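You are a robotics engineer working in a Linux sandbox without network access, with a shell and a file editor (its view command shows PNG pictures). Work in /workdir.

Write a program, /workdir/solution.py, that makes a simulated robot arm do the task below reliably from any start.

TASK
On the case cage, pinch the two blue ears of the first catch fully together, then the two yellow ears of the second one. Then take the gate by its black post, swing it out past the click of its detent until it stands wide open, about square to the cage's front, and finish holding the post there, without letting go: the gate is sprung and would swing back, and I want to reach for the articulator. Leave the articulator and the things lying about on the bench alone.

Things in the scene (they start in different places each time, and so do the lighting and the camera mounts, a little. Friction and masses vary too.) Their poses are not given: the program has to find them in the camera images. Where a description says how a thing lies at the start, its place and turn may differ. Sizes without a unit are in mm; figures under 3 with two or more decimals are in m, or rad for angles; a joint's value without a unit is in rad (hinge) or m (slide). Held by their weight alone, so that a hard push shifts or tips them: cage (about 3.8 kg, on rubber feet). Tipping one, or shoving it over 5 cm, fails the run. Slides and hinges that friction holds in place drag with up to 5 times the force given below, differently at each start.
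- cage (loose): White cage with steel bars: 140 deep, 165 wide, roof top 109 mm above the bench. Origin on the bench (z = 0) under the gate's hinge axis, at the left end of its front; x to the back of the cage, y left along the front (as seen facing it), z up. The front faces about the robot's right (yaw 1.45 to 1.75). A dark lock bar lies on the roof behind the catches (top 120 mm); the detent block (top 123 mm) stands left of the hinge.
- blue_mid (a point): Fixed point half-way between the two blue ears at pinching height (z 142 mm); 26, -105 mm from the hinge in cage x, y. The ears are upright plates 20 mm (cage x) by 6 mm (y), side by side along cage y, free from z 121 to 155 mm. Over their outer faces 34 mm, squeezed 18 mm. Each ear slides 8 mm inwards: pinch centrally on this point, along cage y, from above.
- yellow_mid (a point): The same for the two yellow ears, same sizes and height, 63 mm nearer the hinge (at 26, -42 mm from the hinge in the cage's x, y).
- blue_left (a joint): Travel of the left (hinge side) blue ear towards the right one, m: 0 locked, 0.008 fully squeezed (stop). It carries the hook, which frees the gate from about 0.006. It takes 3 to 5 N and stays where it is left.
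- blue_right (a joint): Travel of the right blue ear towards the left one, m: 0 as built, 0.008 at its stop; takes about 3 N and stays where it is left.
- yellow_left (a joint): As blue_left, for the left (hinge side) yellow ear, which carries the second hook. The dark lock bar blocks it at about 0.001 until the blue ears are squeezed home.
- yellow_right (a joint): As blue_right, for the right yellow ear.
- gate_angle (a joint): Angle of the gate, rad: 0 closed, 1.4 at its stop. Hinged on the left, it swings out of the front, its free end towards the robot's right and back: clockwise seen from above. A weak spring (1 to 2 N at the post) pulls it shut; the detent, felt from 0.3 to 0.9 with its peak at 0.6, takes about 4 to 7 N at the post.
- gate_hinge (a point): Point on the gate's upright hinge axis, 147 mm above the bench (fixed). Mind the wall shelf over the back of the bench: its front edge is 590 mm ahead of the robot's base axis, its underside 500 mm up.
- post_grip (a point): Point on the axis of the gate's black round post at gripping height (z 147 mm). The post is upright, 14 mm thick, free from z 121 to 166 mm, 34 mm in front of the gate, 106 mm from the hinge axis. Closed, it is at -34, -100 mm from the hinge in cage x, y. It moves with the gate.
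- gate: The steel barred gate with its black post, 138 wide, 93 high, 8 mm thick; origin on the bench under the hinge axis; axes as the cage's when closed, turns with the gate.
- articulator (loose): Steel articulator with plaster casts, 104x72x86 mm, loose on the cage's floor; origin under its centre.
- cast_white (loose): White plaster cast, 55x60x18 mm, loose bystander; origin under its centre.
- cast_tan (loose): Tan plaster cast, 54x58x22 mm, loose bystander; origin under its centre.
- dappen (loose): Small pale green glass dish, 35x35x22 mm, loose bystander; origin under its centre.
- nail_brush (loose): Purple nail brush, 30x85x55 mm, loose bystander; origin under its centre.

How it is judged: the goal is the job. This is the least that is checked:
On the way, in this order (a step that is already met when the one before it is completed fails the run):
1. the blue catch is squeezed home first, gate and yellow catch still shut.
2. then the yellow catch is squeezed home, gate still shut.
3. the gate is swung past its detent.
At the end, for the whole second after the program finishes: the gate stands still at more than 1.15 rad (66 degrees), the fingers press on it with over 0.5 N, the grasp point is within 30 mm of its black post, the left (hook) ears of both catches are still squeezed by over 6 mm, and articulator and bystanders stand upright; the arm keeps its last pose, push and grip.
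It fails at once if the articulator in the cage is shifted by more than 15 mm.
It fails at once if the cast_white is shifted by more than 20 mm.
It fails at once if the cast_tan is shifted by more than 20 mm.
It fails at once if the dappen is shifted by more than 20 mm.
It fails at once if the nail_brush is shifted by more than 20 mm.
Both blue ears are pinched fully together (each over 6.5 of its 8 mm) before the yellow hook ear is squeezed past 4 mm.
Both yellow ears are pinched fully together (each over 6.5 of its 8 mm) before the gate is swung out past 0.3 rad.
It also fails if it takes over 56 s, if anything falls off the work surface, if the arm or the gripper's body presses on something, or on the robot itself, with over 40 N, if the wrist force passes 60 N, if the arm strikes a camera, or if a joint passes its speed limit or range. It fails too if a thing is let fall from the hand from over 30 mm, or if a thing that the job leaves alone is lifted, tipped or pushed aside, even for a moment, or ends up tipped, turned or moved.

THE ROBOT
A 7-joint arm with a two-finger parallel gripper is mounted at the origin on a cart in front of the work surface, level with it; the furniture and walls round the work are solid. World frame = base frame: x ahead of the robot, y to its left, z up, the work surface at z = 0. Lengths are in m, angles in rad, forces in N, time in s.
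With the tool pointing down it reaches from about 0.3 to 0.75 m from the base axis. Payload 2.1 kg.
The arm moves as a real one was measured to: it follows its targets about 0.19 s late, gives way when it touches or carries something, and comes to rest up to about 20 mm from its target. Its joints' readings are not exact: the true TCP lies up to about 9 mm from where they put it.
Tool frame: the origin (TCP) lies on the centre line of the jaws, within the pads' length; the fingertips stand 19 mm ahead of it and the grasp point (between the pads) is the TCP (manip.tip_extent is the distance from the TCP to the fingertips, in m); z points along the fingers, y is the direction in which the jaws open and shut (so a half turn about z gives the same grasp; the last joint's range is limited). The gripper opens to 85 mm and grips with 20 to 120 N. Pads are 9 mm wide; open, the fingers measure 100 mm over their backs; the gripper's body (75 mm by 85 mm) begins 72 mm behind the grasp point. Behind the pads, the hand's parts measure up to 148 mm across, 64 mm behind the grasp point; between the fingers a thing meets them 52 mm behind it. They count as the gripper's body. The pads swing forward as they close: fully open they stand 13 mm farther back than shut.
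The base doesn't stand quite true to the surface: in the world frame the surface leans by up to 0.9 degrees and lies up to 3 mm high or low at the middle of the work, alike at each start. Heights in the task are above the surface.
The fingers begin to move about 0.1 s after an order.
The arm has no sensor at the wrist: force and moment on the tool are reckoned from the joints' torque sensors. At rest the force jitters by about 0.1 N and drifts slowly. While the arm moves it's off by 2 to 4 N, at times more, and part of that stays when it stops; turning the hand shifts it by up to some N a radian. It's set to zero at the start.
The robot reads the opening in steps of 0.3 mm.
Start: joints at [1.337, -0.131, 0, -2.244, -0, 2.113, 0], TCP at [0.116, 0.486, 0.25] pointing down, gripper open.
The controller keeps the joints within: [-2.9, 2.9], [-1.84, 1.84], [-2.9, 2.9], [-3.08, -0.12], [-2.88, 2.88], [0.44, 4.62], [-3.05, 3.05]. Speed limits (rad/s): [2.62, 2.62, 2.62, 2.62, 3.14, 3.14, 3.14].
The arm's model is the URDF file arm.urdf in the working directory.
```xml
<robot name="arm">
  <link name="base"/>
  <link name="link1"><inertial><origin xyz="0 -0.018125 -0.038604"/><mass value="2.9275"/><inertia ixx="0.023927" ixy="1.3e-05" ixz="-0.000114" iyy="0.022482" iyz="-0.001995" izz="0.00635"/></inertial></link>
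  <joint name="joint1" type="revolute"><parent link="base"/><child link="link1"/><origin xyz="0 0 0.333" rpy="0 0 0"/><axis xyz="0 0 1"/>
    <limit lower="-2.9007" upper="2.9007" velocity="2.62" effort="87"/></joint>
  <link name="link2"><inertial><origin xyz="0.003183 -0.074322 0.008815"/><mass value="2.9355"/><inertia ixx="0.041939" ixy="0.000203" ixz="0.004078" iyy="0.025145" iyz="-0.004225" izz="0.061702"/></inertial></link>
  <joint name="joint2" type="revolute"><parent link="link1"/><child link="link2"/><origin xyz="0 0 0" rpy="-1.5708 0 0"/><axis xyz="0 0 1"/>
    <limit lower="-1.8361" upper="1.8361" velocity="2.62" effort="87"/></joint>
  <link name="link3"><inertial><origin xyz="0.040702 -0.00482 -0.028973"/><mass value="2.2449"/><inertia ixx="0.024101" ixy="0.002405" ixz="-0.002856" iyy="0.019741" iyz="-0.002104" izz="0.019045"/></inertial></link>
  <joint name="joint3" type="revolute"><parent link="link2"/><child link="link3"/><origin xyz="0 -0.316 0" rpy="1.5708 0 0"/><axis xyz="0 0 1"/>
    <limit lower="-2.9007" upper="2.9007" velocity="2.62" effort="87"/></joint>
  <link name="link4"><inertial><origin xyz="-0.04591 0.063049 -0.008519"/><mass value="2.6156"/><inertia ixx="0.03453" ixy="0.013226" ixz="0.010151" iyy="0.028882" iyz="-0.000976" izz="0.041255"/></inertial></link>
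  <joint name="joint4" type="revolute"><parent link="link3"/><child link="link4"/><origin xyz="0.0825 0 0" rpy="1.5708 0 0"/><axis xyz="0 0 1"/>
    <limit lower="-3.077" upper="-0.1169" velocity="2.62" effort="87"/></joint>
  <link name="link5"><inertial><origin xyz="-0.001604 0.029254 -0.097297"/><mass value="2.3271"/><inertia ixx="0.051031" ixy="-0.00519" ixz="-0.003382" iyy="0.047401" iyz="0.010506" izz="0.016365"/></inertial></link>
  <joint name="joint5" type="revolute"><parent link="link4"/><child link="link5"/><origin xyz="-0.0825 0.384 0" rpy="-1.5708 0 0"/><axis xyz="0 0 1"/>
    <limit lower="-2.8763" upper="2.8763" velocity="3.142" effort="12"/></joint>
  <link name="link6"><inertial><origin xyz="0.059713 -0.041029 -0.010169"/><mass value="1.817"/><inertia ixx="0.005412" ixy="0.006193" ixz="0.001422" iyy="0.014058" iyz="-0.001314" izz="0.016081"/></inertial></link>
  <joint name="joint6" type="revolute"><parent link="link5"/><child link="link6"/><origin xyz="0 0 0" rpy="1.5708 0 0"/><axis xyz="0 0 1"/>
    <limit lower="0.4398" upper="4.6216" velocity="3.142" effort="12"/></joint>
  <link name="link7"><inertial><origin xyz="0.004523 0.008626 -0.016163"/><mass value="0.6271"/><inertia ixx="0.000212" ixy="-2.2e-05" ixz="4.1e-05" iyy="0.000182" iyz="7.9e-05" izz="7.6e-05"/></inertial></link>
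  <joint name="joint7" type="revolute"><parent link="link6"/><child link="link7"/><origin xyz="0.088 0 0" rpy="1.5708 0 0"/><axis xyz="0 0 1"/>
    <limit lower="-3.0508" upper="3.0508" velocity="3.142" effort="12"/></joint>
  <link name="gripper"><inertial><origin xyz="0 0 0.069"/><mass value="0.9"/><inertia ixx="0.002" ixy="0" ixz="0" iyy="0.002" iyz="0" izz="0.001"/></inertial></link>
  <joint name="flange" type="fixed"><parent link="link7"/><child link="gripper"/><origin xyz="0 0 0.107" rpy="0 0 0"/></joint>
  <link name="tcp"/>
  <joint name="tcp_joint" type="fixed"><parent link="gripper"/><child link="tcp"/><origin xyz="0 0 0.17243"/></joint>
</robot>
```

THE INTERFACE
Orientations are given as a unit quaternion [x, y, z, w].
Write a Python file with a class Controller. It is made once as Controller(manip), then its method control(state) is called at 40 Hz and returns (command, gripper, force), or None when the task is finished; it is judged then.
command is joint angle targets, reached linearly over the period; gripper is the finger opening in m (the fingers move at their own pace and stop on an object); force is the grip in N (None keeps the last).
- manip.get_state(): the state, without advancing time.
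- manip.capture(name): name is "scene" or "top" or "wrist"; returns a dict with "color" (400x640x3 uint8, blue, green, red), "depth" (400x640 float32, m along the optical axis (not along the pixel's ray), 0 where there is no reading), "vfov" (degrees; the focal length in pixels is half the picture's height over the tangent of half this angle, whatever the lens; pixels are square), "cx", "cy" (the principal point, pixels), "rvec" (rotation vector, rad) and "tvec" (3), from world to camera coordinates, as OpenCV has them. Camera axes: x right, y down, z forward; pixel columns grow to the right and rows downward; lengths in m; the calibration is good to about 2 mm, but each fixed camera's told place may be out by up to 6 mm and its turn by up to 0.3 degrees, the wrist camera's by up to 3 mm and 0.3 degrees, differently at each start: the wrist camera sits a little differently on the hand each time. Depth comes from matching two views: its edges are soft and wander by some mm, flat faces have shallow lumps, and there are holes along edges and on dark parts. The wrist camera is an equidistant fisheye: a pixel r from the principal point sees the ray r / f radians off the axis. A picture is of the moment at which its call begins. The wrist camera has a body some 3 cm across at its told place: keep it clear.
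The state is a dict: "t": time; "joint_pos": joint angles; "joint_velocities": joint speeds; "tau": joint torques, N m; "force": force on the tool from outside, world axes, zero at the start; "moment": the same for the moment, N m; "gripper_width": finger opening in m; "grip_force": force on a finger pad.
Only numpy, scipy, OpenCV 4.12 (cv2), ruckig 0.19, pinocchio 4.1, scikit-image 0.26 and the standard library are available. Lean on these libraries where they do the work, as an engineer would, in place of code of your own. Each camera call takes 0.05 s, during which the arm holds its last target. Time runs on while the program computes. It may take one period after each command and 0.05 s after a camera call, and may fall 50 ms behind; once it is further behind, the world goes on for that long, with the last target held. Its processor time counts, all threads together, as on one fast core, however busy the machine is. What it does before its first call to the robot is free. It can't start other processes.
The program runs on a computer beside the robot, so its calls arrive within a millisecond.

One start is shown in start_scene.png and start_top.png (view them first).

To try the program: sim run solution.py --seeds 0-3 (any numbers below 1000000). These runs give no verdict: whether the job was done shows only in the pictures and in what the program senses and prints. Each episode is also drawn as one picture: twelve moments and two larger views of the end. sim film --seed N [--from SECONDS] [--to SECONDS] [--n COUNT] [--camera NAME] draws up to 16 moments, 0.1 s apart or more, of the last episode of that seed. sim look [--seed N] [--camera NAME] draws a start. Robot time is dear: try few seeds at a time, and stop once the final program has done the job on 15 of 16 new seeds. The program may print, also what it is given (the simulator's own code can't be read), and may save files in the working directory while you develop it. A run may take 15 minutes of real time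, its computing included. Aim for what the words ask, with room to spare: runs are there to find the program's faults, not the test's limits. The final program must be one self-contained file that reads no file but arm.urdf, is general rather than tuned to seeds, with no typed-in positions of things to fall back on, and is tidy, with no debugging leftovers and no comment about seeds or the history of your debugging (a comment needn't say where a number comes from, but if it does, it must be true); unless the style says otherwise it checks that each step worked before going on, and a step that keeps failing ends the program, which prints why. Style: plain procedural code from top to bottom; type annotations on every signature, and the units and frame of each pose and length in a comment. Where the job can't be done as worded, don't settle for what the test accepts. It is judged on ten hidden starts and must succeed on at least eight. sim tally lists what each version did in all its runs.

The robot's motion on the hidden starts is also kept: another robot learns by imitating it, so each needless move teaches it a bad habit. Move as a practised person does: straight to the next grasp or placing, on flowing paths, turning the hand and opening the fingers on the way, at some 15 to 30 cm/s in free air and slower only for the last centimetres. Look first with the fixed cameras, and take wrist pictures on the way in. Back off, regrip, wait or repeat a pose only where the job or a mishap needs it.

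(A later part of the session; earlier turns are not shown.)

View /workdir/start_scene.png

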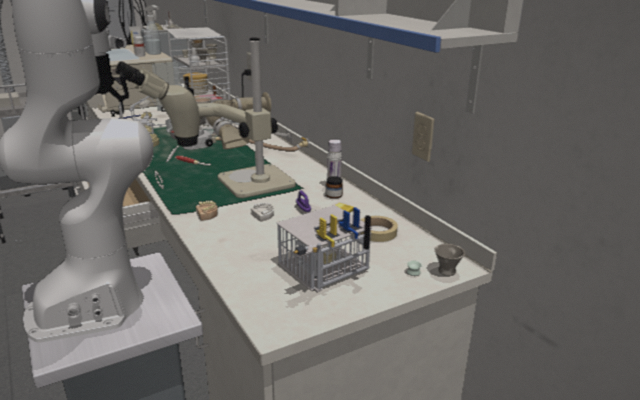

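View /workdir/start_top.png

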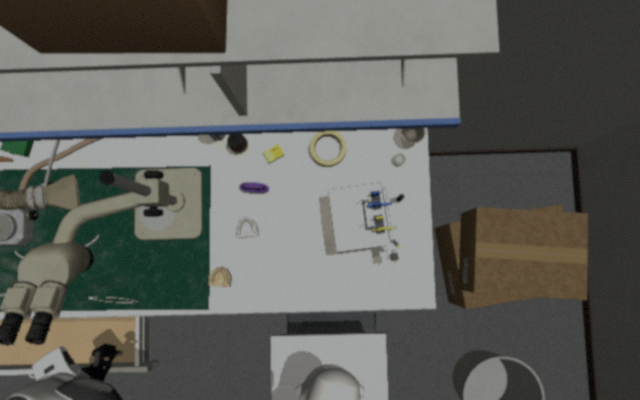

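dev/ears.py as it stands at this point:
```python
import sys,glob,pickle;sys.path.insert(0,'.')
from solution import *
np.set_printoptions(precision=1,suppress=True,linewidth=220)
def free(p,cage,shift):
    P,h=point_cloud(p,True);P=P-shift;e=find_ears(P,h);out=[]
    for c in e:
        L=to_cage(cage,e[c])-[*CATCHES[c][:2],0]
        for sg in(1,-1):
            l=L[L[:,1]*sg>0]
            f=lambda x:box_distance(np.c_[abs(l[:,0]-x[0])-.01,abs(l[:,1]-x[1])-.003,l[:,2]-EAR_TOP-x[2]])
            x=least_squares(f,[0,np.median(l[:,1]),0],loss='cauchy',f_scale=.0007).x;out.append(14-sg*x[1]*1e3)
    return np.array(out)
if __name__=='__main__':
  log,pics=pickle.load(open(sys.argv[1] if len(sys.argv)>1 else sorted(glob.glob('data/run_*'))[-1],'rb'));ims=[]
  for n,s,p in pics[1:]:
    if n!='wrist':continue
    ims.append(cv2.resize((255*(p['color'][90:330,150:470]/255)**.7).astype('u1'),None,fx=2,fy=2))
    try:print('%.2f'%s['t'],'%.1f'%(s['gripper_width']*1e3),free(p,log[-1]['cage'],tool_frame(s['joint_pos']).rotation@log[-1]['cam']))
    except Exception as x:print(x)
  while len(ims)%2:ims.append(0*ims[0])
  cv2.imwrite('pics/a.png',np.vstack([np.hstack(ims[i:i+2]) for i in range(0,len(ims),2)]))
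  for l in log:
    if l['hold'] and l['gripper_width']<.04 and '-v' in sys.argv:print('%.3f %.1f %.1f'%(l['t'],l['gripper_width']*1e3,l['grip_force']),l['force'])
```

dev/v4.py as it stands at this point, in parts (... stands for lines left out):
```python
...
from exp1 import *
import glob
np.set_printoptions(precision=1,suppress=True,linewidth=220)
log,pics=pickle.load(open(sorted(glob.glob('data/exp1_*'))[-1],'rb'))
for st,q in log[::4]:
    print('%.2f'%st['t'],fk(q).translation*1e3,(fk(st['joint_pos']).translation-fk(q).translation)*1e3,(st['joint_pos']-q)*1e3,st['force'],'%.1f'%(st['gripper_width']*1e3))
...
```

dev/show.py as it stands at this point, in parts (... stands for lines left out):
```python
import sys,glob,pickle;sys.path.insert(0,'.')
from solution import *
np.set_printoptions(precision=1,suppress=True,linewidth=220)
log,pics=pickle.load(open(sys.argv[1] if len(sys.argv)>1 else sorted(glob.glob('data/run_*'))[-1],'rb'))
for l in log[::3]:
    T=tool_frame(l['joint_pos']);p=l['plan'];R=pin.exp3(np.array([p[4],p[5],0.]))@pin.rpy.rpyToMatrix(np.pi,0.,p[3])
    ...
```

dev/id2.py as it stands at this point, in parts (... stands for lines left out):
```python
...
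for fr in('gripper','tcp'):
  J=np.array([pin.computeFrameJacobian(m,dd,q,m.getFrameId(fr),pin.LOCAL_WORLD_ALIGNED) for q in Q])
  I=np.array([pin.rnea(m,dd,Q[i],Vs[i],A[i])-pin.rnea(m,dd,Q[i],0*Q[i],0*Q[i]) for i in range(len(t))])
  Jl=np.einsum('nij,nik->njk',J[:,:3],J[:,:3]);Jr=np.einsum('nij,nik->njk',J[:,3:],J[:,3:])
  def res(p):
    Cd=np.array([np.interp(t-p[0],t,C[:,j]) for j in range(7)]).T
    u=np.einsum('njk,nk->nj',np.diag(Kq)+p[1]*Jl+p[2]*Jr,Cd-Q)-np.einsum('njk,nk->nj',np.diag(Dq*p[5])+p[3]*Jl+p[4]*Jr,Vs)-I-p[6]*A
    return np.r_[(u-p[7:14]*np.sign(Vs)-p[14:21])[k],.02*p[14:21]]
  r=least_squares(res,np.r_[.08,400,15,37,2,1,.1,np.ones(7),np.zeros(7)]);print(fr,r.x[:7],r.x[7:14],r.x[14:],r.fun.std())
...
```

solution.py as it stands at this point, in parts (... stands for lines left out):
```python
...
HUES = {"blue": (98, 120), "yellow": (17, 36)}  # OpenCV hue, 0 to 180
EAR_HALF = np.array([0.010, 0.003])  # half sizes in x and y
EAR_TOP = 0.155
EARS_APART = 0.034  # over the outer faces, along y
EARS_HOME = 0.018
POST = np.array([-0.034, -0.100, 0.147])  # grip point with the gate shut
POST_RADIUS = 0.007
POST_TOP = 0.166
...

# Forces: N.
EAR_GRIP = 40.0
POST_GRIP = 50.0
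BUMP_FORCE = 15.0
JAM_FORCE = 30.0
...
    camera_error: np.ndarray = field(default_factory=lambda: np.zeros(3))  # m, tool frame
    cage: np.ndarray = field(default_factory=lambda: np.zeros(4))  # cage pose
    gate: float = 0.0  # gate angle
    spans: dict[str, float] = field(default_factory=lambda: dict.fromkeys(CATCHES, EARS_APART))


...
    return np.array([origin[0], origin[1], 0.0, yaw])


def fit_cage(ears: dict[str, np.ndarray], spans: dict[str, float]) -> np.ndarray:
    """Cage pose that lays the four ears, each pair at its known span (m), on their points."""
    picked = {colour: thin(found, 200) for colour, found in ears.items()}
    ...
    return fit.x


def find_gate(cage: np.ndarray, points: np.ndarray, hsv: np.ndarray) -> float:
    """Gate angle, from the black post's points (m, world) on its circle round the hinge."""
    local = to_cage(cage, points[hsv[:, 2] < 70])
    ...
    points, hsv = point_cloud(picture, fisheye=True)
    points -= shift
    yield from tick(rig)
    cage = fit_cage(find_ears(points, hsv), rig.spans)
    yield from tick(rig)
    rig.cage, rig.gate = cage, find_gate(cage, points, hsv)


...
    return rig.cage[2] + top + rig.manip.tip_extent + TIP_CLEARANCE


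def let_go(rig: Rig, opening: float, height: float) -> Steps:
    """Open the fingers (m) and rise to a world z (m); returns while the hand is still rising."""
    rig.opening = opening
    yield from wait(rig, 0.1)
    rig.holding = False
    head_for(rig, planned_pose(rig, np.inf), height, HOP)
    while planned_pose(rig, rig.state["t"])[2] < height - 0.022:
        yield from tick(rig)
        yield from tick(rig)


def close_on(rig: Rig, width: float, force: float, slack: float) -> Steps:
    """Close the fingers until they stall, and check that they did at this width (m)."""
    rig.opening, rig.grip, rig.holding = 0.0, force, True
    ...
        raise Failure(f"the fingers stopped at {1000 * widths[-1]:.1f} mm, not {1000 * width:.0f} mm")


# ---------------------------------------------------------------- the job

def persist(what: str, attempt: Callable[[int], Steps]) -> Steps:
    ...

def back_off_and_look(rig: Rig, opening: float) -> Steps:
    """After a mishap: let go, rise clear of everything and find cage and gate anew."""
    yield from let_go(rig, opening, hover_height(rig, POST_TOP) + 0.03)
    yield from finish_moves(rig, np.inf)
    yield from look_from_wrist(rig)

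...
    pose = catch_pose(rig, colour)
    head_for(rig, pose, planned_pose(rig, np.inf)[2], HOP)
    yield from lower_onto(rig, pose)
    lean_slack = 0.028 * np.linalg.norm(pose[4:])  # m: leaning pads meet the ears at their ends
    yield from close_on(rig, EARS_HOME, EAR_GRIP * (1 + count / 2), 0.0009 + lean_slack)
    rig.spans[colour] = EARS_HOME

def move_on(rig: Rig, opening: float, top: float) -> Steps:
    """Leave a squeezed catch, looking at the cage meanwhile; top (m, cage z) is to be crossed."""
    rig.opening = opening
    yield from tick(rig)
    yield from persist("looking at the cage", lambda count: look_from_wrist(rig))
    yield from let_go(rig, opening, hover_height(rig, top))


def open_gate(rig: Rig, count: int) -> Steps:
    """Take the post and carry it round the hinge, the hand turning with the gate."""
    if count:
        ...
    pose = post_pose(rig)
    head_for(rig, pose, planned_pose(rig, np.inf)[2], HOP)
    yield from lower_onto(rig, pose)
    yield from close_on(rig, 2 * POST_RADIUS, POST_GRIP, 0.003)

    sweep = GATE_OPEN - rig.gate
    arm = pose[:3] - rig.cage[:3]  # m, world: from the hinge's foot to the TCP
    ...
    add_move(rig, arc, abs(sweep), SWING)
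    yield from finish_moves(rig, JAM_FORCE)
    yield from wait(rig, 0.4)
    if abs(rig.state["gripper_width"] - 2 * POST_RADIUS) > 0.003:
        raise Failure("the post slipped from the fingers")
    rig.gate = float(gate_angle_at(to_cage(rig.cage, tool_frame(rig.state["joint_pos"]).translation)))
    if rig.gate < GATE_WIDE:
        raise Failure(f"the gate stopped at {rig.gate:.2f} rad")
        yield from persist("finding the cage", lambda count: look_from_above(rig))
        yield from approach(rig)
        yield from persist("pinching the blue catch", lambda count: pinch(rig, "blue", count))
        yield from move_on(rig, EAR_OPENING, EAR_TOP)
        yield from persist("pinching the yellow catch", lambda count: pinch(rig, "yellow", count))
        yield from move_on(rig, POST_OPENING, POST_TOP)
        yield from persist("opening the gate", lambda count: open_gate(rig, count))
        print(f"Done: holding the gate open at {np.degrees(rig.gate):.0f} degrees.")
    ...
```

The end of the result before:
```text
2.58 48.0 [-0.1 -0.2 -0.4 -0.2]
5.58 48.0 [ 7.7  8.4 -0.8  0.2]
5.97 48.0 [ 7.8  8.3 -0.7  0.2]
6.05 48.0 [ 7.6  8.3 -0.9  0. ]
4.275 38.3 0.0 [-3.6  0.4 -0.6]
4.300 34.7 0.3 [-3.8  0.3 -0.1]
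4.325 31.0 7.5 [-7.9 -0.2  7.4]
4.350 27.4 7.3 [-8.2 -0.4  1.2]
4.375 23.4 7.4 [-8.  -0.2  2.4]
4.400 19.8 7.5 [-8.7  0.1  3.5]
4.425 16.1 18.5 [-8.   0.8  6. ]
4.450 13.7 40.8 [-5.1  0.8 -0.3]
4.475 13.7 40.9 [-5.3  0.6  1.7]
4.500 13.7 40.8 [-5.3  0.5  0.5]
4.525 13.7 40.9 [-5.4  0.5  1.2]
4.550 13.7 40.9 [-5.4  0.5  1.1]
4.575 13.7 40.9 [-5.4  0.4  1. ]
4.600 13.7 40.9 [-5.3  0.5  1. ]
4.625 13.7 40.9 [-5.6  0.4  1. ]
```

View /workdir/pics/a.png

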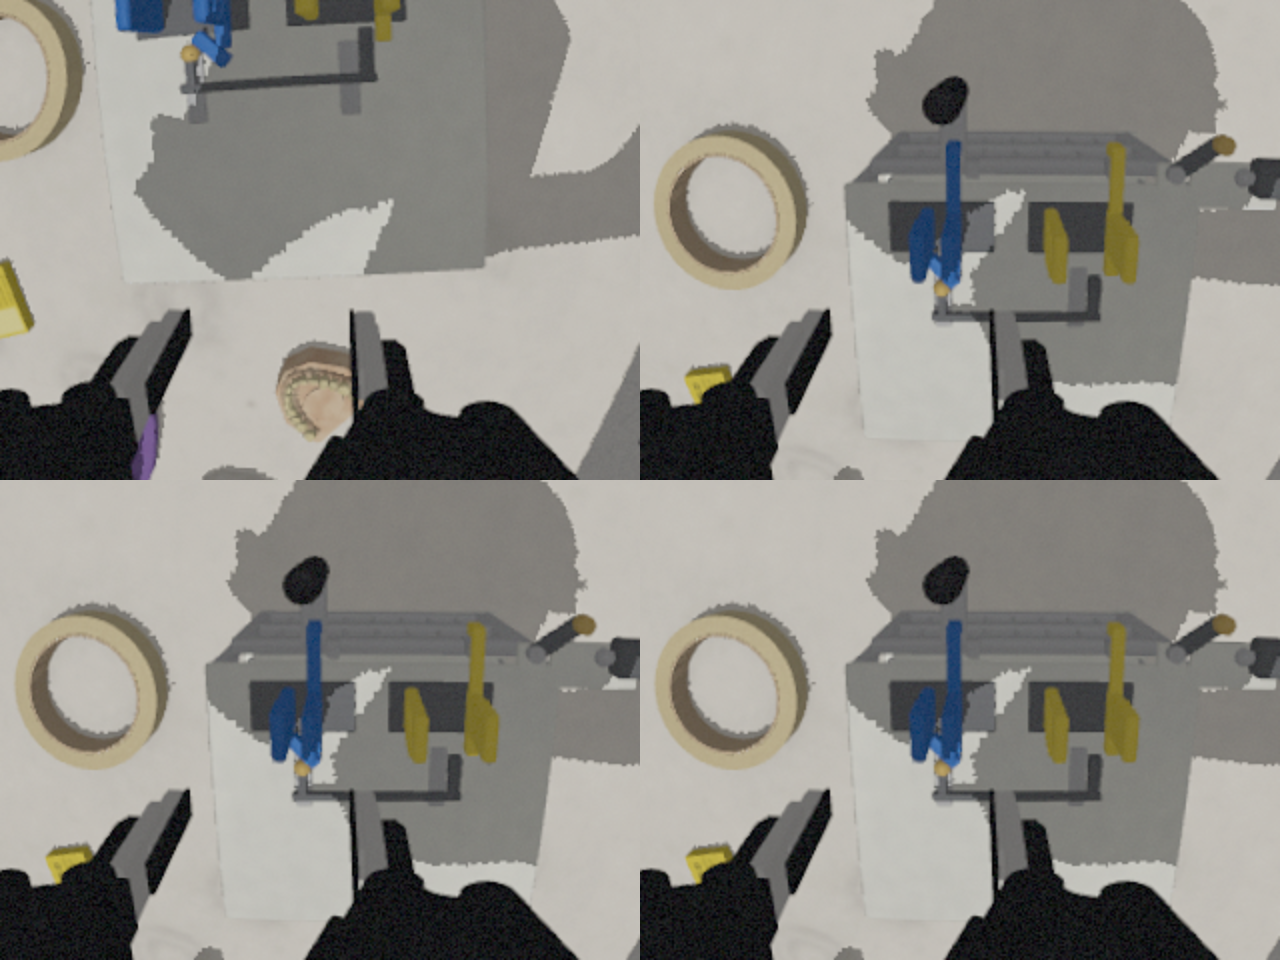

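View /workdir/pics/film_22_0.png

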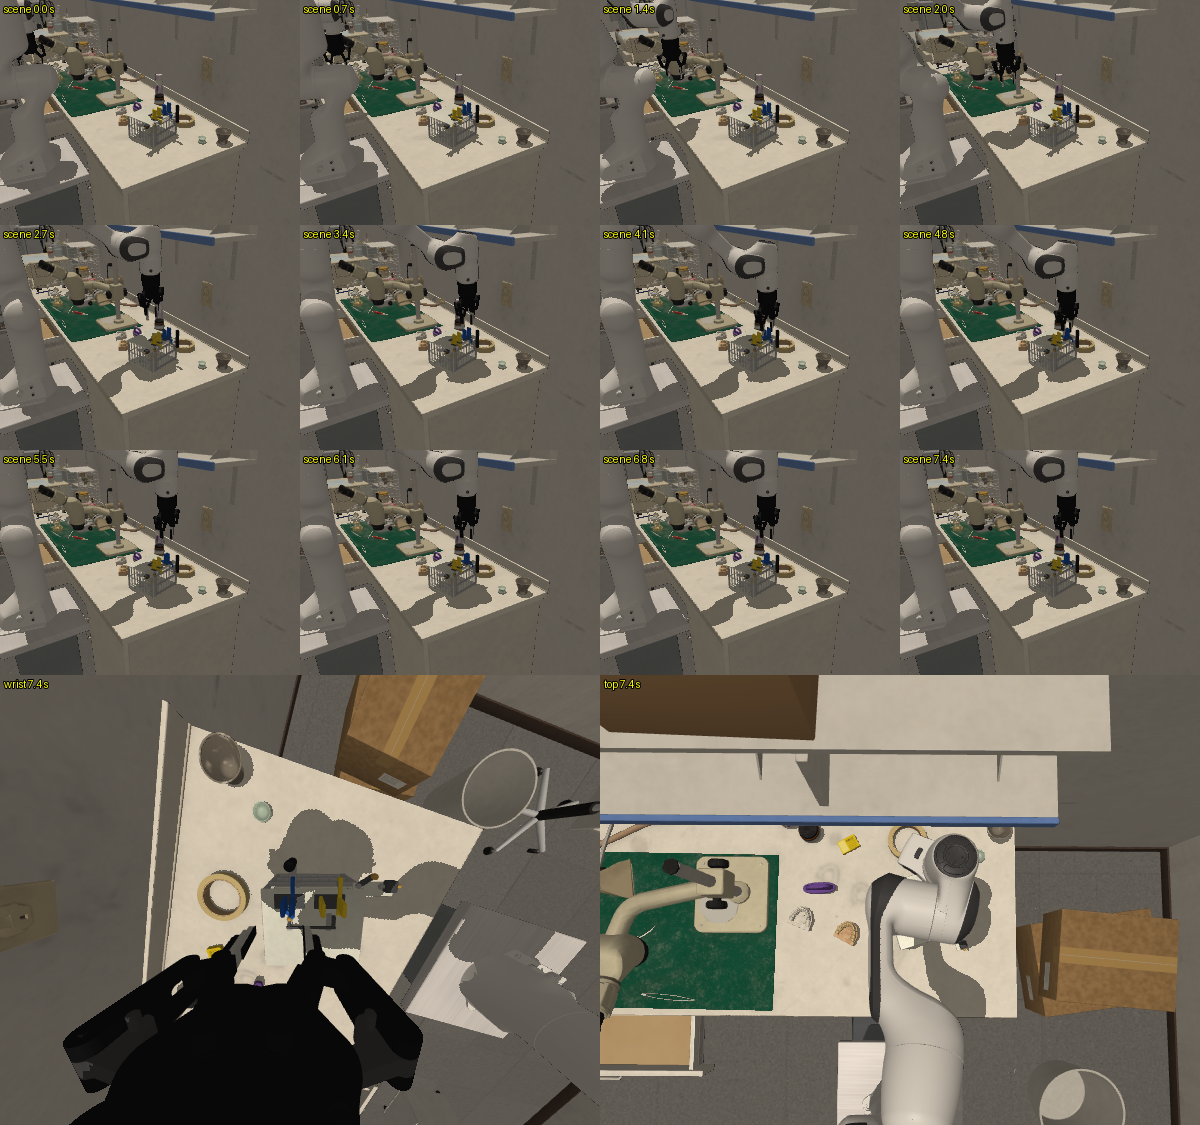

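```bash
cd /workdir; python3 - <<'E'
s=open('solution.py').read()
a=s.index("def fit_cage");b=s.index("def find_gate")
s=s[:a]+'''def fit_cage(ears: dict[str, np.ndarray]) -> tuple[np.ndarray, dict[str, float]]:
    """Cage pose, and each catch's span over its ears (m), from fitting four plates to the points."""
    cage = rough_cage(ears)
    picked = [thin(ears[colour], 200) for colour in CATCHES]
    points = np.vstack(picked)
    catch = np.repeat([0, 1], [len(found) for found in picked])
    middles = np.array(list(CATCHES.values()))[catch]

    def misfit(unknowns: np.ndarray) -> np.ndarray:
        """Unknowns: cage pose, the two spans, and extra room between the catches."""
        local = to_cage(unknowns[:4], points)
        across = np.abs(local[:, 1] - middles[:, 1] - (catch - 0.5) * unknowns[6])
        return box_distance(np.column_stack([
            np.abs(local[:, 0] - middles[:, 0]) - EAR_HALF[0],
            np.abs(across - unknowns[4 + catch] / 2 + EAR_HALF[1]) - EAR_HALF[1],
            local[:, 2] - EAR_TOP]))

    cage[2] = np.percentile(points[:, 2], 90) - EAR_TOP
    spans = [np.ptp(np.percentile(to_cage(cage, found)[:, 1], [3, 97])) for found in picked]
    fit = least_squares(misfit, [*cage, *spans, 0.0], loss="cauchy", f_scale=0.0007,
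                        x_scale=[1, 1, 1, 15, 1, 1, 1], ftol=1e-3, max_nfev=20)
    if np.mean(np.abs(fit.fun) < 0.0015) < 0.7:
        raise Failure("the ears do not look as they should")
    return fit.x[:4], dict(zip(CATCHES, fit.x[4:6]))


'''+s[b:]
s=s.replace('''    cage = fit_cage(find_ears(points, hsv), rig.spans)
    yield from tick(rig)
    rig.cage, rig.gate = cage, find_gate(cage, points, hsv)''','''    rig.cage, rig.spans = fit_cage(find_ears(points, hsv))
    yield from tick(rig)
    rig.gate = find_gate(rig.cage, points, hsv)''')
s=s.replace('''field(default_factory=lambda: dict.fromkeys(CATCHES, EARS_APART))''','''field(default_factory=dict)  # m over each catch's ears, as last seen''')
s=s.replace('''EARS_APART = 0.034  # over the outer faces, along y
EARS_HOME = 0.018
''','''EARS_HOME = 0.0192  # widest span over a pair that counts as home; it is 0.018 at the stops
''')
a=s.index("def close_on");b=s.index("# ---------------------------------------------------------------- the job")
s=s[:a]+'''def check_grip(rig: Rig, what: str) -> None:
    """Check that the pads press on something thin. Under load the opening reads some mm low."""
    width, force = rig.state["gripper_width"], rig.state["grip_force"]
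    if not 0.005 < width < 0.021 or force < rig.grip / 2:
        raise Failure(f"the fingers are not shut on {what} ({1000 * width:.0f} mm, {force:.0f} N)")


def close_fingers(rig: Rig, force: float) -> Steps:
    """Close the fingers with this force (N) until they stall."""
    rig.opening, rig.grip, rig.holding = 0.0, force, True
    widths = []
    yield from wait(rig, 0.2)
    while len(widths) < 4 or (widths[-4] - widths[-1] > 0.0002 and len(widths) < 80):
        yield from tick(rig)
        widths.append(rig.state["gripper_width"])


'''+s[b:]
a=s.index("    lean_slack =");b=s.index("def open_gate")
s=s[:a]+'''    yield from close_fingers(rig, EAR_GRIP * (1 + count / 2))
    check_grip(rig, "the ears")
    rig.opening = EAR_OPENING
    yield from tick(rig)
    yield from look_from_wrist(rig)
    if rig.spans[colour] > EARS_HOME:
        raise Failure(f"the ears still span {1000 * rig.spans[colour]:.1f} mm")


'''+s[b:]
s=s.replace('''    yield from close_on(rig, 2 * POST_RADIUS, POST_GRIP, 0.003)
''','''    yield from close_fingers(rig, POST_GRIP)
    check_grip(rig, "the post")
''')
s=s.replace('''    if abs(rig.state["gripper_width"] - 2 * POST_RADIUS) > 0.003:
        raise Failure("the post slipped from the fingers")
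''','''    check_grip(rig, "the post")
''')
s=s.replace("move_on(rig, EAR_OPENING, EAR_TOP)","rise(rig, hover_height(rig, EAR_TOP))").replace("yield from move_on(rig, POST_OPENING, POST_TOP)","rig.opening = POST_OPENING\n        yield from rise(rig, hover_height(rig, POST_TOP))")
s=s.replace('''def let_go(rig: Rig, opening: float, height: float) -> Steps:
    """Open the fingers (m) and rise to a world z (m); returns while the hand is still rising."""
    rig.opening = opening
    yield from wait(rig, 0.1)
''','''def rise(rig: Rig, height: float) -> Steps:
    """Lift the opening hand towards a world z (m); returns while it is still rising."""
''')
s=s.replace('''    yield from let_go(rig, opening, hover_height(rig, POST_TOP) + 0.03)
''','''    rig.opening = opening
    yield from wait(rig, 0.3)
    yield from rise(rig, hover_height(rig, POST_TOP) + 0.03)
''')
s=s.replace("POST_GRIP = 50.0","POST_GRIP = 40.0")
open('solution.py','w').write(s)
E
cat > dev/id3.py <<'E'
import sys,glob,pickle;sys.path.insert(0,'.')
from solution import *
from scipy.signal import savgol_filter
np.set_printoptions(precision=3,suppress=True,linewidth=220)
m,dd=MODEL,DATA;sets=[]
log,_=pickle.load(open(glob.glob('data/exp1_*')[0],'rb'));logs=[[dict(s,cmd=c,hold=False) for s,c in log]]+[pickle.load(open(f,'rb'))[0] for f in sorted(glob.glob('data/run_*'))]
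for log in logs:
    t0=np.array([s['t'] for s in log]);t=np.arange(.3,t0[-1],.025);g=lambda k:np.array([np.interp(t,t0,x) for x in np.array([s[k] for s in log],float).reshape(len(log),-1).T]).T
    Q,V=g('joint_pos'),g('joint_velocities');C=np.array([s['cmd'] for s in log]);tc=t0
    gaps=np.flatnonzero(np.diff(t0)>.03);tc=np.r_[t0,t0[gaps+1]-.025];C=np.r_[C,C[gaps]];o=np.argsort(tc);tc,C=tc[o],C[o]
    Vs=savgol_filter(V,5,2,axis=0);A=savgol_filter(V,5,2,axis=0,deriv=1,delta=.025)
    k=(abs(Vs)>.02)&(g('hold')<.01)
    J=np.array([pin.computeFrameJacobian(m,dd,q,FLANGE,pin.LOCAL_WORLD_ALIGNED) for q in Q]);I=np.array([pin.crba(m,dd,Q[i])@A[i] for i in range(len(t))])
    sets.append((t,tc,C,Q,Vs,A,k,I,np.einsum('nij,nik->njk',J[:,:3],J[:,:3]),np.einsum('nij,nik->njk',J[:,3:],J[:,3:])))
def res(p,sets):
    out=[]
    for t,tc,C,Q,Vs,A,k,I,Jl,Jr in sets:
        Cd=np.array([np.interp(t-p[0],tc,C[:,j]) for j in range(7)]).T
        u=np.einsum('njk,nk->nj',np.diag(JOINT_STIFFNESS)+p[1]*Jl+p[2]*Jr,Cd-Q)-np.einsum('njk,nk->nj',np.diag(p[20:27])+p[3]*Jl+p[4]*Jr,Vs)-I-p[5]*A
        out.append((u-p[6:13]*np.sign(Vs)-p[13:20])[k])
    return np.concatenate(out+[.1*p[13:20],.1*(p[20:27]-JOINT_DAMPING)])
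p0=np.r_[.1,350,15,25,1,.1,FRICTION,TORQUE_BIAS,JOINT_DAMPING]
r=least_squares(res,p0,args=(sets,),loss='soft_l1',f_scale=.1,x_scale='jac');print(r.x[:6],r.x[6:13],r.x[13:20],r.x[20:],r.fun.std(),sep='\n')
for s in sets:
    f=lambda x:np.r_[res(np.r_[r.x[:6],x,r.x[20:]],[s]),.1*(x-r.x[6:20])];x=least_squares(f,r.x[6:20]).x;print(x[:7],x[7:])
E
cat solution.py dev/tail.py > dev/logged.py; sim run dev/logged.py --seeds 2; python3 dev/show.py; python3 dev/ears.py; python3 dev/id3.py
```

```text
seed 2: ran (13.32 s)
  peaks (forces smoothed over 0.04 s; joint_speed as a share of its limit): {'wrist_N': 12.13, 'joint_speed': 0.6}
  printed:
    Done: holding the gate open at 78 degrees.
    data/run_1799219323068.pkl
seed 2 drawn, picture: /workdir/pics/film_23_2.png
1 run
 0.00 0 [627.3 211.9 243.9] [0. 0. 0.] [-2.  0. -0.] [0. 0. 0.] 85.4 0
 0.17 0 [627.2 211.9 243.9] [ 0. -0. -0.] [-2.  0. -0.] [-0.  -0.2  0.1] 85.4 0
 0.25 0 [627.2 211.9 243.9] [ 0. -0. -0.] [-2.  0. -0.] [ 0.  -0.1 -0.1] 83.0 0
 0.33 0 [627.2 211.9 243.9] [-0.1  0.2  0. ] [-2.  0. -0.] [-0.1  0.4 -0.1] 72.0 0
 0.40 0 [626.4 211.1 243.7] [-0.3  0.9 -0. ] [ 0.  0. -0.] [-0.6  0.8  0.3] 60.8 0
 0.47 0 [622.7 208.7 243.2] [-0.4  1.6 -0.3] [ 3. -0. -0.] [-0.6  1.8  0.5] 49.6 0
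 0.55 0 [614.9 204.6 242.3] [-0.5  1.6 -0.6] [ 4.  0. -0.] [-1.2  0.9  1. ] 48.0 0
 0.62 0 [603.1 198.5 241.4] [-0.3  1.2 -0.7] [ 3.  0. -0.] [1.  1.9 0.4] 48.0 0
 0.70 0 [587.9 190.3 240.6] [ 0.1  0.9 -0.5] [ 2. -1. -0.] [ 0.4  2.3 -0.6] 48.0 0
 0.78 0 [570.  180.7 239.9] [0.3 0.9 0.1] [ 2. -1. -1.] [0.2 0.  0.1] 48.0 0
 0.85 0 [550.8 170.5 239.1] [0.1 1.2 0.6] [ 3. -1. -2.] [-0.8 -0.   0.1] 48.0 0
 0.93 0 [531.2 160.3 238.1] [-0.2  1.3  0.9] [ 3. -0. -2.] [-0.6 -0.3 -0.5] 48.0 0
 1.00 0 [511.2 150.1 236.7] [-0.5  1.2  0.9] [ 3. -0. -2.] [-0.5 -0.2  0.6] 48.0 0
 1.07 0 [491.1 139.8 235.1] [-0.7  0.9  0.7] [ 3. -0. -1.] [-0.4 -1.1  2. ] 48.0 0
 1.15 0 [471.  129.4 233.4] [-0.8  0.6  0.4] [ 2.  0. -1.] [-0.9 -1.7  1.4] 48.0 0
 1.23 0 [451.2 119.  231.8] [-0.9  0.5  0.1] [ 2.  1. -1.] [-0.6  0.6  2.1] 48.0 0
 1.30 0 [431.4 108.6 230.3] [-1.   0.6  0. ] [ 2.  1. -1.] [-0.3  0.6  0.7] 48.0 0
 1.38 0 [411.7  98.1 229. ] [-1.   0.8  0. ] [ 3.  1. -1.] [ 1.  -0.   0.2] 48.0 0
 1.45 0 [392.1  87.5 227.6] [-1.   1.   0.1] [ 3.  1. -0.] [ 0.7 -0.4 -0.3] 48.0 0
 1.52 0 [372.3  77.  226.3] [-1.   1.1  0.1] [ 3.  1. -0.] [ 0.7 -0.4 -0. ] 48.0 0
 1.60 0 [352.5  66.3 224.9] [-0.9  1.2  0.1] [ 2.  1. -0.] [-0.1 -0.4  0.4] 48.0 0
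 1.68 0 [332.7  55.6 223.7] [-0.6  1.2  0.2] [2. 0. 0.] [-1.2 -0.7  0. ] 48.0 0
 1.75 0 [312.7  44.9 222.4] [-0.5  1.1  0.3] [ 2. -1.  0.] [-1.2 -0.8 -1.3] 48.0 0
 1.82 0 [292.7  34.3 221.1] [-0.4  0.9  0.4] [ 1. -1.  1.] [-0.7 -0.6 -1.3] 48.0 0
 1.90 0 [272.6  23.8 219.9] [-0.3  0.7  0.5] [-0. -2.  1.] [-0.2  0.3 -0.4] 48.0 0
 1.98 0 [252.5  13.3 218.5] [-0.3  0.5  0.6] [-2. -2.  1.] [ 0.4  0.4 -0.6] 48.0 0
 2.05 0 [232.6   2.8 217.1] [-0.2  0.5  0.5] [-2. -1.  1.] [ 0.4 -1.  -0.4] 48.0 0
 2.12 0 [212.9  -7.8 215.7] [-0.2  0.6  0.4] [-2. -1.  1.] [-0.6 -0.4 -0.4] 48.0 0
 2.20 0 [193.1 -18.3 214.2] [-0.2  0.7  0.3] [-1.  0.  1.] [-1.2 -0.7  0.6] 48.0 0
 2.27 0 [173.2 -28.9 212.7] [-0.1  0.6  0.2] [-1.  1.  0.] [-1.3  1.   0.2] 48.0 0
 2.35 0 [153.2 -39.4 211.2] [-0.1  0.5  0.1] [-1.  1.  0.] [-0.8  0.4  0.7] 48.0 0
 2.42 0 [133.2 -50.  209.8] [-0.   0.3  0. ] [-1.  1. -0.] [-0.1  0.1  0.4] 48.0 0
 2.55 0 [100.1 -67.4 207.6] [-0.1  0.2  0.1] [-1.  2. -0.] [-0.4  0.8 -2. ] 48.0 0
 2.62 0 [ 82.4 -76.7 205.9] [-1.2  1.4 -0.3] [-0.  3. -5.] [ 1.  -1.6 -0.2] 48.0 0
 2.70 0 [ 67.  -85.  204.5] [-2.2  2.9 -0.6] [-1.  3. -4.] [ 0.5 -0.8  1.1] 48.0 0
 2.77 0 [ 52.  -92.5 203.8] [-1.7  1.9 -0.2] [-2.  2. -1.] [1.8 0.7 0.6] 48.0 0
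 2.85 0 [ 37.7 -98.3 203.3] [-1.1 -0.3 -0. ] [-2.  1.  1.] [ 0.5 -0.6 -0.1] 48.0 0
 2.92 0 [  27.2 -101.9  202.4] [-0.8 -2.5 -0.3] [-2.  2. -0.] [ 0.9 -0.8 -0.8] 48.0 0
 3.00 0 [  22.1 -103.5  200.3] [-0.7 -4.2 -1.1] [-2.  3. -2.] [ 0.8 -0.7 -0.3] 48.0 0
 3.08 0 [  20.8 -104.1  196.5] [-0.5 -4.4 -1.9] [-2.  3. -2.] [ 0.6 -0.9 -0.1] 48.0 0
 3.15 0 [  21.3 -104.5  191.3] [-0.3 -3.9 -2.2] [-3.  3. -2.] [ 1.2 -0.6  0.1] 48.0 0
 3.23 0 [  21.7 -104.7  185.3] [-0.2 -3.3 -1.8] [-3.  2. -1.] [ 0.8 -0.8  0.3] 48.0 0
 3.30 0 [  22.1 -104.8  179.5] [-0.2 -3.  -1. ] [-3.  1. -0.] [ 1.2 -1.   0.8] 48.0 0
 3.38 0 [  22.2 -104.8  173.7] [-0.2 -2.8  0. ] [-3.  1. -1.] [ 1.8 -0.8  1.1] 48.0 0
 3.45 0 [  22.3 -104.7  167.6] [-0.3 -2.8  0.7] [-2.  0. -1.] [ 1.5 -0.7  0.7] 48.0 0
 3.52 0 [  22.4 -104.7  161.1] [-0.3 -2.7  0.9] [-2. -0. -2.] [ 1.7 -1.9  1. ] 48.0 0
 3.60 0 [  22.6 -104.7  154.9] [-0.4 -2.5  0.8] [-2. -0. -2.] [ 1.8 -1.5  1.7] 48.0 0
 3.67 0 [  22.8 -104.6  150.1] [-0.5 -2.3  0.5] [-2.  1. -1.] [ 1.5 -1.5  1. ] 48.0 0
 3.75 0 [  23.1 -104.7  147.1] [-0.5 -2.   0.2] [-2.  2. -1.] [ 0.8 -1.2  1.3] 48.0 0
 3.83 0 [  23.3 -104.7  145.9] [-0.5 -1.8 -0.2] [-2.  2. -1.] [ 1.  -1.   1.7] 48.0 0
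 3.90 0 [  23.4 -104.7  145.8] [-0.5 -1.7 -0.3] [-2.  3. -1.] [ 1.1 -1.1  2.4] 48.0 0
 3.98 0 [  23.4 -104.7  145.8] [-0.5 -1.7 -0.3] [-2.  3. -1.] [ 1.  -1.1  2.4] 48.0 0
 4.05 0 [  23.5 -104.7  145.8] [-0.5 -1.6 -0.3] [-2.  3. -1.] [ 1.1 -1.2  2.4] 48.0 0
 4.12 1 [  23.5 -104.8  145.8] [-0.5 -1.6 -0.3] [-2.  3. -1.] [ 1.1 -1.3  2.3] 48.0 0
 4.20 1 [  23.6 -104.8  145.8] [-0.5 -1.5 -0.3] [-2.  3. -1.] [ 0.9 -1.1  2.4] 48.0 0
 4.28 1 [  23.6 -104.8  145.8] [-0.5 -1.5 -0.3] [-2.  3. -1.] [ 1.1 -1.2  2.2] 38.3 0
 4.35 1 [  23.6 -105.7  146.4] [ 0.4 -1.3  0.4] [-2.  0. -0.] [ 3.2 -1.   3.4] 27.4 10
 4.42 1 [  23.7 -105.9  147. ] [ 0.6 -1.2  0.9] [-2.  0.  0.] [-6.3 -3.4 11. ] 16.1 21
 4.50 1 [  23.6 -105.7  147.2] [ 0.4 -1.3  1.2] [-2.  1. -0.] [ 1.5 -0.9  3.1] 14.0 41
 4.62 1 [  23.6 -105.7  147.2] [ 0.4 -1.3  1.2] [-2.  1. -0.] [ 1.6 -1.1  3.8] 14.0 41
 4.70 0 [  23.8 -105.1  146.6] [-0.3 -1.2  0.6] [-2.  2. -0.] [ 1.7 -0.4  2. ] 23.7 0
 4.78 0 [  23.9 -105.1  146.6] [-0.3 -1.1  0.5] [-2.  2.  0.] [ 2.7 -0.8  2.5] 35.0 0
 4.85 0 [  24.  -105.1  146.8] [-0.2 -1.1  0.4] [-2.  2.  0.] [ 2.3 -0.7  1.8] 46.2 0
 4.92 0 [  23.8 -105.6  149.1] [ 0.3 -1.1  0.1] [-2.  0.  0.] [ 1.9 -0.8  0.8] 48.0 0
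 5.00 0 [  23.8 -105.9  155.2] [ 0.6 -1.  -0.6] [-1.  0.  0.] [1.9 0.  0.2] 48.0 0
 5.08 0 [  24.  -105.9  163.3] [ 0.6 -0.9 -1.5] [-1.  2.  1.] [ 1.8 -0.1  0.7] 48.0 0
 5.15 0 [  24.2 -105.4  171.2] [ 0.4 -0.7 -2.4] [-1.  3.  1.] [ 2.1 -0.7  1. ] 48.0 0
 5.22 0 [  25.1 -102.5  176.7] [ 0.   0.1 -3. ] [0. 3. 1.] [ 2.1 -0.7  1.6] 48.0 0
 5.30 0 [ 26.7 -95.8 179.2] [-0.   1.5 -2.6] [2. 2. 1.] [1.9 0.2 0.9] 48.0 0
 5.38 0 [ 28.  -85.5 180.8] [ 0.5  2.6 -1.2] [ 4. -0. -0.] [0.4 0.6 1.1] 48.0 0
 5.45 0 [ 28.4 -73.1 182.5] [1.2 2.8 0.5] [ 4. -3.  0.] [0.2 0.6 0.7] 48.0 0
 5.53 0 [ 28.  -60.8 183.6] [1.6 2.2 1.7] [ 3. -4.  1.] [-0.9  0.4  0.4] 48.0 0
 5.60 0 [ 27.5 -50.8 183.7] [1.5 1.4 1.9] [ 3. -5.  0.] [-0.7  0.1  0.9] 48.0 0
 5.67 0 [ 27.3 -44.7 181.8] [0.6 0.8 1.1] [ 2. -3. -1.] [-0.6 -0.3  1.6] 48.0 0
 5.75 0 [ 27.5 -42.2 177.5] [-0.4  0.8 -0.3] [ 2. -1. -2.] [-0.2 -0.9  1.7] 48.0 0
 5.83 0 [ 27.7 -41.4 171.7] [-1.1  0.9 -1.2] [ 2. -0. -2.] [-0.3 -0.9  2.5] 48.0 0
 5.90 0 [ 27.7 -41.4 165.4] [-1.2  0.9 -1.2] [ 2. -0. -2.] [-0.9  0.1  1.8] 48.0 0
 5.97 0 [ 27.6 -41.8 159.4] [-0.7  0.8 -0.4] [ 2. -1. -2.] [-0.7 -0.   1.7] 48.0 0
 6.05 0 [ 27.4 -42.3 154.2] [-0.2  0.8  0.6] [ 2. -1. -2.] [-0.6  0.3  1.1] 48.0 0
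 6.12 0 [ 27.3 -42.6 150.2] [0.1 0.7 1.4] [ 2. -1. -2.] [-0.   0.4  1.1] 48.0 0
 6.20 0 [ 27.3 -42.6 147.6] [0.1 0.7 1.6] [ 2. -1. -2.] [0.5 0.4 0.9] 48.0 0
 6.28 1 [ 27.3 -42.6 146.3] [0.1 0.7 1.2] [ 2.  0. -2.] [0.8 0.  1. ] 48.0 0
 6.35 1 [ 27.4 -42.4 145.7] [-0.2  0.8  0.7] [ 2.  1. -2.] [ 0.8 -0.2  0.8] 48.0 0
 6.42 1 [ 27.4 -42.3 145.7] [-0.2  0.8  0.7] [ 2.  1. -2.] [ 0.8 -0.4  0.9] 38.3 0
 6.50 1 [ 27.3 -43.6 146.2] [1.1 0.9 1.3] [ 2. -2. -1.] [ 5.1  2.  -1.5] 27.4 8
 6.58 1 [ 27.4 -43.5 146.8] [0.9 1.  1.8] [ 2. -2. -1.] [-11.   -3.4  11.8] 16.1 19
 6.65 1 [ 27.4 -42.6 146.9] [0.1 0.8 1.9] [ 2.  1. -1.] [ 2.4 -0.1 -0. ] 13.7 41
 6.78 1 [ 27.4 -42.6 146.9] [0.1 0.8 2. ] [ 2.  1. -1.] [2.4 0.1 0.4] 13.7 42
 6.85 0 [ 27.5 -42.4 146.6] [-0.1  0.8  1.6] [ 2.  2. -1.] [ 0.6 -0.2  0.2] 23.1 0
 6.92 0 [ 27.5 -42.4 146.5] [-0.1  0.8  1.5] [ 2.  2. -1.] [0.6 0.1 0.4] 34.4 0
 7.00 0 [ 27.4 -42.4 146.6] [-0.1  0.8  1.3] [ 2.  1. -1.] [ 0.3 -0.1 -0.3] 38.0 0
 7.08 0 [ 27.4 -42.7 148.6] [0.2 0.8 0.5] [ 2.  0. -1.] [ 0.2 -0.3 -1.6] 38.0 0
 7.15 0 [ 27.4 -42.7 154.5] [ 0.2  0.8 -0.4] [ 2.  1. -1.] [ 0.2  0.3 -0.9] 38.0 0
 7.22 0 [ 27.4 -42.6 163.6] [ 0.1  0.8 -1.5] [ 2.  3. -1.] [-1.   0.2 -0.6] 38.0 0
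 7.30 0 [ 27.4 -42.6 173.8] [ 0.1  0.9 -2.4] [ 2.  4. -1.] [-1.  -0.1  0.2] 38.0 0
 7.38 0 [ 27.3 -42.9 182.8] [ 0.3  0.9 -2.9] [2. 4. 2.] [-0.9  1.4  0.5] 38.0 0
 7.45 0 [ 26.  -44.2 188.5] [ 0.6  0.7 -2.8] [1. 2. 7.] [-1.1  1.3  0. ] 38.0 0
 7.53 0 [ 23.3 -46.9 191.1] [ 0.7  0.7 -1.8] [ 0. -0. 17.] [-1.2  0.7  0.1] 38.0 0
 7.60 0 [ 19.4 -50.7 192.6] [ 0.3  1.1 -0.4] [-2. -0. 32.] [-1.2  0.3  0.1] 38.0 0
 7.67 0 [ 14.5 -55.5 193.9] [-0.3  1.6  0.9] [-5. -0. 47.] [-0.6 -0.6 -1.4] 38.0 0
 7.75 0 [  8.8 -60.8 194.6] [-0.6  1.7  1.6] [-8. -1. 54.] [-0.1 -0.4 -1. ] 38.0 0
 7.83 0 [  2.7 -66.3 194.6] [-0.5  1.3  1.6] [-10.  -1.  53.] [-1.  -0.1 -0.5] 38.0 0
 7.90 0 [ -3.6 -71.8 194. ] [-0.4  0.8  1. ] [-10.  -2.  49.] [-1.2 -1.3 -0.9] 38.0 0
 7.97 0 [-10.1 -77.4 193.2] [-0.2  0.2  0.2] [-9. -1. 47.] [-0.6 -1.6  0.2] 38.0 0
 8.05 0 [-16.6 -83.1 192.6] [ 0.1 -0.5 -0.4] [-8. -1. 45.] [-0.  -0.3  0.3] 38.0 0
 8.12 0 [-22.7 -88.7 192.3] [ 0.3 -0.8 -0.7] [-9. -1. 45.] [-1.3 -0.9  1.3] 38.0 0
 8.20 0 [-27.9 -93.9 192.1] [ 0.4 -0.7 -0.8] [-8. -1. 46.] [-0.9 -1.  -0. ] 38.0 0
 8.28 0 [-31.6 -97.7 191.1] [ 0.5 -0.5 -0.6] [-6. -1. 40.] [-1.7 -1.5  0.5] 38.0 0
 8.35 0 [-34.  -99.7 188.4] [ 0.5 -0.8 -0.3] [-3. -3. 26.] [-1.6 -1.3  0.3] 38.0 0
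 8.43 0 [ -35.4 -100.1  183.8] [ 0.4 -1.5 -0. ] [-1. -3.  9.] [-0.2 -1.7  0.7] 38.0 0
 8.50 0 [ -35.9 -100.   177.9] [ 0.4 -2.   0.3] [-0. -4. -4.] [-0.  -2.2  0.1] 38.0 0
 8.57 0 [-36.  -99.9 171.5] [ 0.3 -2.2  0.7] [-0. -3. -6.] [-0.8 -2.2 -0.5] 38.0 0
 8.65 0 [-36.2 -99.7 165. ] [ 0.1 -2.3  0.9] [-1. -3. -7.] [-0.6 -2.6  0.1] 38.0 0
 8.72 0 [-36.3 -99.6 159. ] [ 0.  -2.4  1. ] [-1. -2. -7.] [-0.8 -2.2 -0.8] 38.0 0
 8.80 0 [-36.3 -99.4 154.5] [-0.1 -2.5  1. ] [-1. -2. -7.] [-0.2 -2.9 -0.8] 38.0 0
 8.88 0 [-36.3 -99.3 151.7] [-0.2 -2.6  0.8] [-1. -1. -7.] [-0.  -2.4 -0.5] 38.0 0
 8.95 1 [-36.3 -99.2 150.6] [-0.3 -2.5  0.5] [-1.  1. -7.] [ 0.1 -2.3 -0.7] 38.0 0
 9.03 1 [-36.2 -99.2 150.4] [-0.3 -2.4  0.4] [-1.  1. -7.] [ 0.1 -2.4 -0.1] 38.0 0
 9.10 1 [-36.1 -99.2 150.4] [-0.3 -2.4  0.4] [-1.  1. -7.] [ 0.2 -2.3 -0.2] 28.3 0
 9.18 1 [-36.1 -99.2 150.4] [-0.3 -2.4  0.4] [-1.  1. -7.] [ 0.  -2.1 -0. ] 17.0 0
 9.25 1 [-35.9 -99.4 150.5] [-0.3 -2.1  0.5] [-1.  1. -7.] [-3.5 -1.5  1.9] 12.2 41
 9.32 1 [-35.8 -99.4 150.5] [-0.3 -2.   0.5] [-1.  1. -7.] [-3.4 -1.7  2. ] 12.2 41
 9.40 1 [-35.8 -99.4 150.5] [-0.3 -2.   0.5] [-1.  1. -7.] [-3.5 -1.5  2.1] 12.2 41
 9.47 1 [-35.8 -99.4 150.5] [-0.2 -2.   0.5] [-1.  1. -6.] [-3.5 -1.6  2.1] 12.2 41
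 9.55 1 [-35.8 -99.4 150.5] [-0.2 -1.7  0.5] [-1.  1. -4.] [-3.6 -1.5  2.1] 12.2 41
 9.62 1 [-35.9 -99.4 150.5] [-0.1 -0.8  0.5] [-1.  1.  2.] [-3.6 -1.2  2.4] 12.2 41
 9.70 1 [-36.7 -99.  150.5] [0.  0.4 0.5] [0. 1. 7.] [-3.  -1.1  2.1] 12.2 41
 9.78 1 [-39.2 -98.  150.5] [0.1 0.9 0.5] [ 0.  2. 12.] [-1.9 -0.6  1.5] 12.2 41
 9.85 1 [-43.3 -96.3 150.4] [0.1 1.  0.4] [-0.  3. 14.] [-1.9 -0.1  1.2] 12.2 41
 9.93 1 [-48.3 -93.9 150.4] [0.2 1.1 0.4] [-1.  3. 17.] [-2.1 -0.5 -0.2] 12.2 41
10.00 1 [-54.  -90.7 150.4] [0.4 1.3 0.4] [-1.  1. 20.] [-1.5 -0.7  0.5] 12.2 41
10.07 1 [-60.  -86.9 150.3] [0.7 1.7 0.3] [-1.  0. 23.] [-1.  -0.1 -0.4] 12.2 41
10.15 1 [-66.1 -82.4 150.3] [1.  1.9 0.3] [-2. -0. 25.] [-1.  -0.9 -0.6] 12.2 41
10.22 1 [-72.1 -77.4 150.2] [1.3 1.9 0.2] [-2. -1. 25.] [ 0.3 -0.3 -0.6] 12.2 41
10.30 1 [-77.1 -72.7 150.1] [2.2 2.5 0.1] [-0. -2. 26.] [ 1.   1.3 -0.4] 12.2 41
10.38 1 [-81.4 -67.9 150.1] [3.4 3.5 0.1] [-1. -3. 29.] [ 0.3 -0.2 -0.5] 12.2 41
10.45 1 [-86.4 -61.4 150.1] [3.5 3.  0.1] [-2. -2. 30.] [-0.1 -0.7  0.1] 12.2 41
10.53 1 [-91.7 -53.3 150. ] [2.5 1.6 0. ] [-3. -0. 27.] [-2.4 -0.7  0.6] 12.2 41
10.60 1 [-96.1 -44.8 150. ] [1.2 0.4 0. ] [-1.  1. 22.] [-0.7 -1.  -1.3] 12.2 41
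10.68 1 [-99.2 -37.4 150. ] [ 1.2  0.3 -0. ] [-0. -1. 20.] [ 0.8  0.8 -0.1] 12.2 41
10.75 1 [-101.5  -30.5  150. ] [ 1.8  0.5 -0. ] [-1. -1. 22.] [ 1.3 -1.3 -1.5] 12.2 41
10.82 1 [-103.4  -23.3  150. ] [ 2.3  0.6 -0. ] [-2. -0. 23.] [-0.1 -1.8 -1. ] 12.2 41
10.90 1 [-104.9  -15.9  149.9] [ 2.6  0.5 -0.1] [-2. -0. 24.] [ 0.4 -2.  -1.1] 12.2 41
10.97 1 [-105.8   -8.6  149.9] [ 2.7  0.3 -0.1] [-1. -1. 24.] [ 0.2 -2.2 -0.9] 12.2 41
11.05 1 [-106.1   -2.   149.9] [ 2.5  0.  -0.1] [-1. -1. 22.] [-0.1 -1.8 -1.3] 12.2 41
11.12 1 [-106.1    3.5  149.9] [ 2.3 -0.2 -0.1] [-0. -2. 19.] [-0.3 -1.1 -0.1] 12.2 41
11.20 1 [-105.9    7.8  149.9] [ 2.  -0.3 -0.1] [-0. -2. 16.] [-0.6 -0.7 -0.4] 12.2 41
11.28 1 [-105.6   10.8  149.9] [ 1.8 -0.4 -0.1] [ 0. -3. 12.] [-0.9 -0.5  0.6] 12.2 41
11.35 1 [-105.4   12.6  149.9] [ 1.7 -0.4 -0.1] [ 1. -3.  9.] [-1.  -1.4  0.4] 12.2 41
11.43 1 [-105.4   13.2  149.8] [ 1.8 -0.4 -0.2] [ 1. -4.  7.] [-2.  -1.4  0.7] 12.2 41
11.50 1 [-105.4   13.2  149.8] [ 1.9 -0.4 -0.2] [ 1. -4.  6.] [-1.8 -1.9  0.8] 12.2 41
11.57 1 [-105.4   13.2  149.8] [ 1.9 -0.4 -0.2] [ 1. -4.  6.] [-1.6 -1.7  0.8] 12.2 41
11.65 1 [-105.4   13.2  149.8] [ 1.9 -0.4 -0.2] [ 1. -4.  6.] [-1.8 -1.7  0.9] 12.2 41
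11.72 1 [-105.4   13.2  149.8] [ 1.9 -0.4 -0.2] [ 1. -4.  6.] [-1.6 -1.7  0.9] 12.2 41
11.80 1 [-105.4   13.2  149.8] [ 1.9 -0.4 -0.2] [ 1. -4.  6.] [-1.8 -1.4  0.7] 12.2 41
11.88 1 [-105.4   13.2  149.8] [ 1.9 -0.4 -0.2] [ 1. -4.  6.] [-1.6 -1.6  0.8] 12.2 41
0.00 [ 449.9  -82.3    0.  1777.3] 0.0 [ 1.1 -0.1  0. ] [ 0.  -0.1  0.  -0.1 -0.   0.1  0. ]
2.55 [ 451.   -85.7    6.4 1773.3] 0.0 [ 1.1 -0.1  0. ] [-7.1 -0.2  0.  -2.1 -2.2 -2.2 -7.2]
4.62 [ 450.4  -84.1    5.4 1770.6] -0.007 [ 1.1 -0.1  0. ] [ 0.3 -0.8  0.  -1.3  6.7  1.6 -7.5]
6.78 [ 450.4  -84.9    5.4 1774.6] -0.002 [ 1.1 -0.1  0. ] [ 0.9 -1.6 -2.1 -1.8  2.   0.5 -7.3]
[(0.0, 0.125), (2.48, 0.075), (4.55, 0.075), (6.7, 0.075)]
2.48 48.0 [ 0.4 -0.5  0.6 -0.6]
4.55 14.0 [ 8.3  7.8  0.  -0.6]
6.70 13.7 [7.8 7.8 8.1 7.8]
11.93 12.2 [8.  7.9 8.1 7.7]
[  0.088 292.284  13.831  25.056   1.906   0.062]
[0.695 0.834 0.103 0.758 0.647 0.654 0.455]
[-0.    -1.077  0.     0.671 -0.019  0.248  0.075]
[5.769 6.925 5.497 6.176 4.088 2.737 1.083]
0.1821439434405211
[0.662 0.817 0.103 0.835 0.653 0.684 0.431] [ 0.017 -1.058  0.     0.725 -0.021  0.295  0.049]
[0.774 0.867 0.103 0.735 0.637 0.668 0.43 ] [-0.04  -1.097  0.     0.662 -0.015  0.252  0.05 ]
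[0.746 0.852 0.103 0.718 0.642 0.66  0.455] [-0.026 -1.1    0.     0.695 -0.015  0.232  0.074]
```

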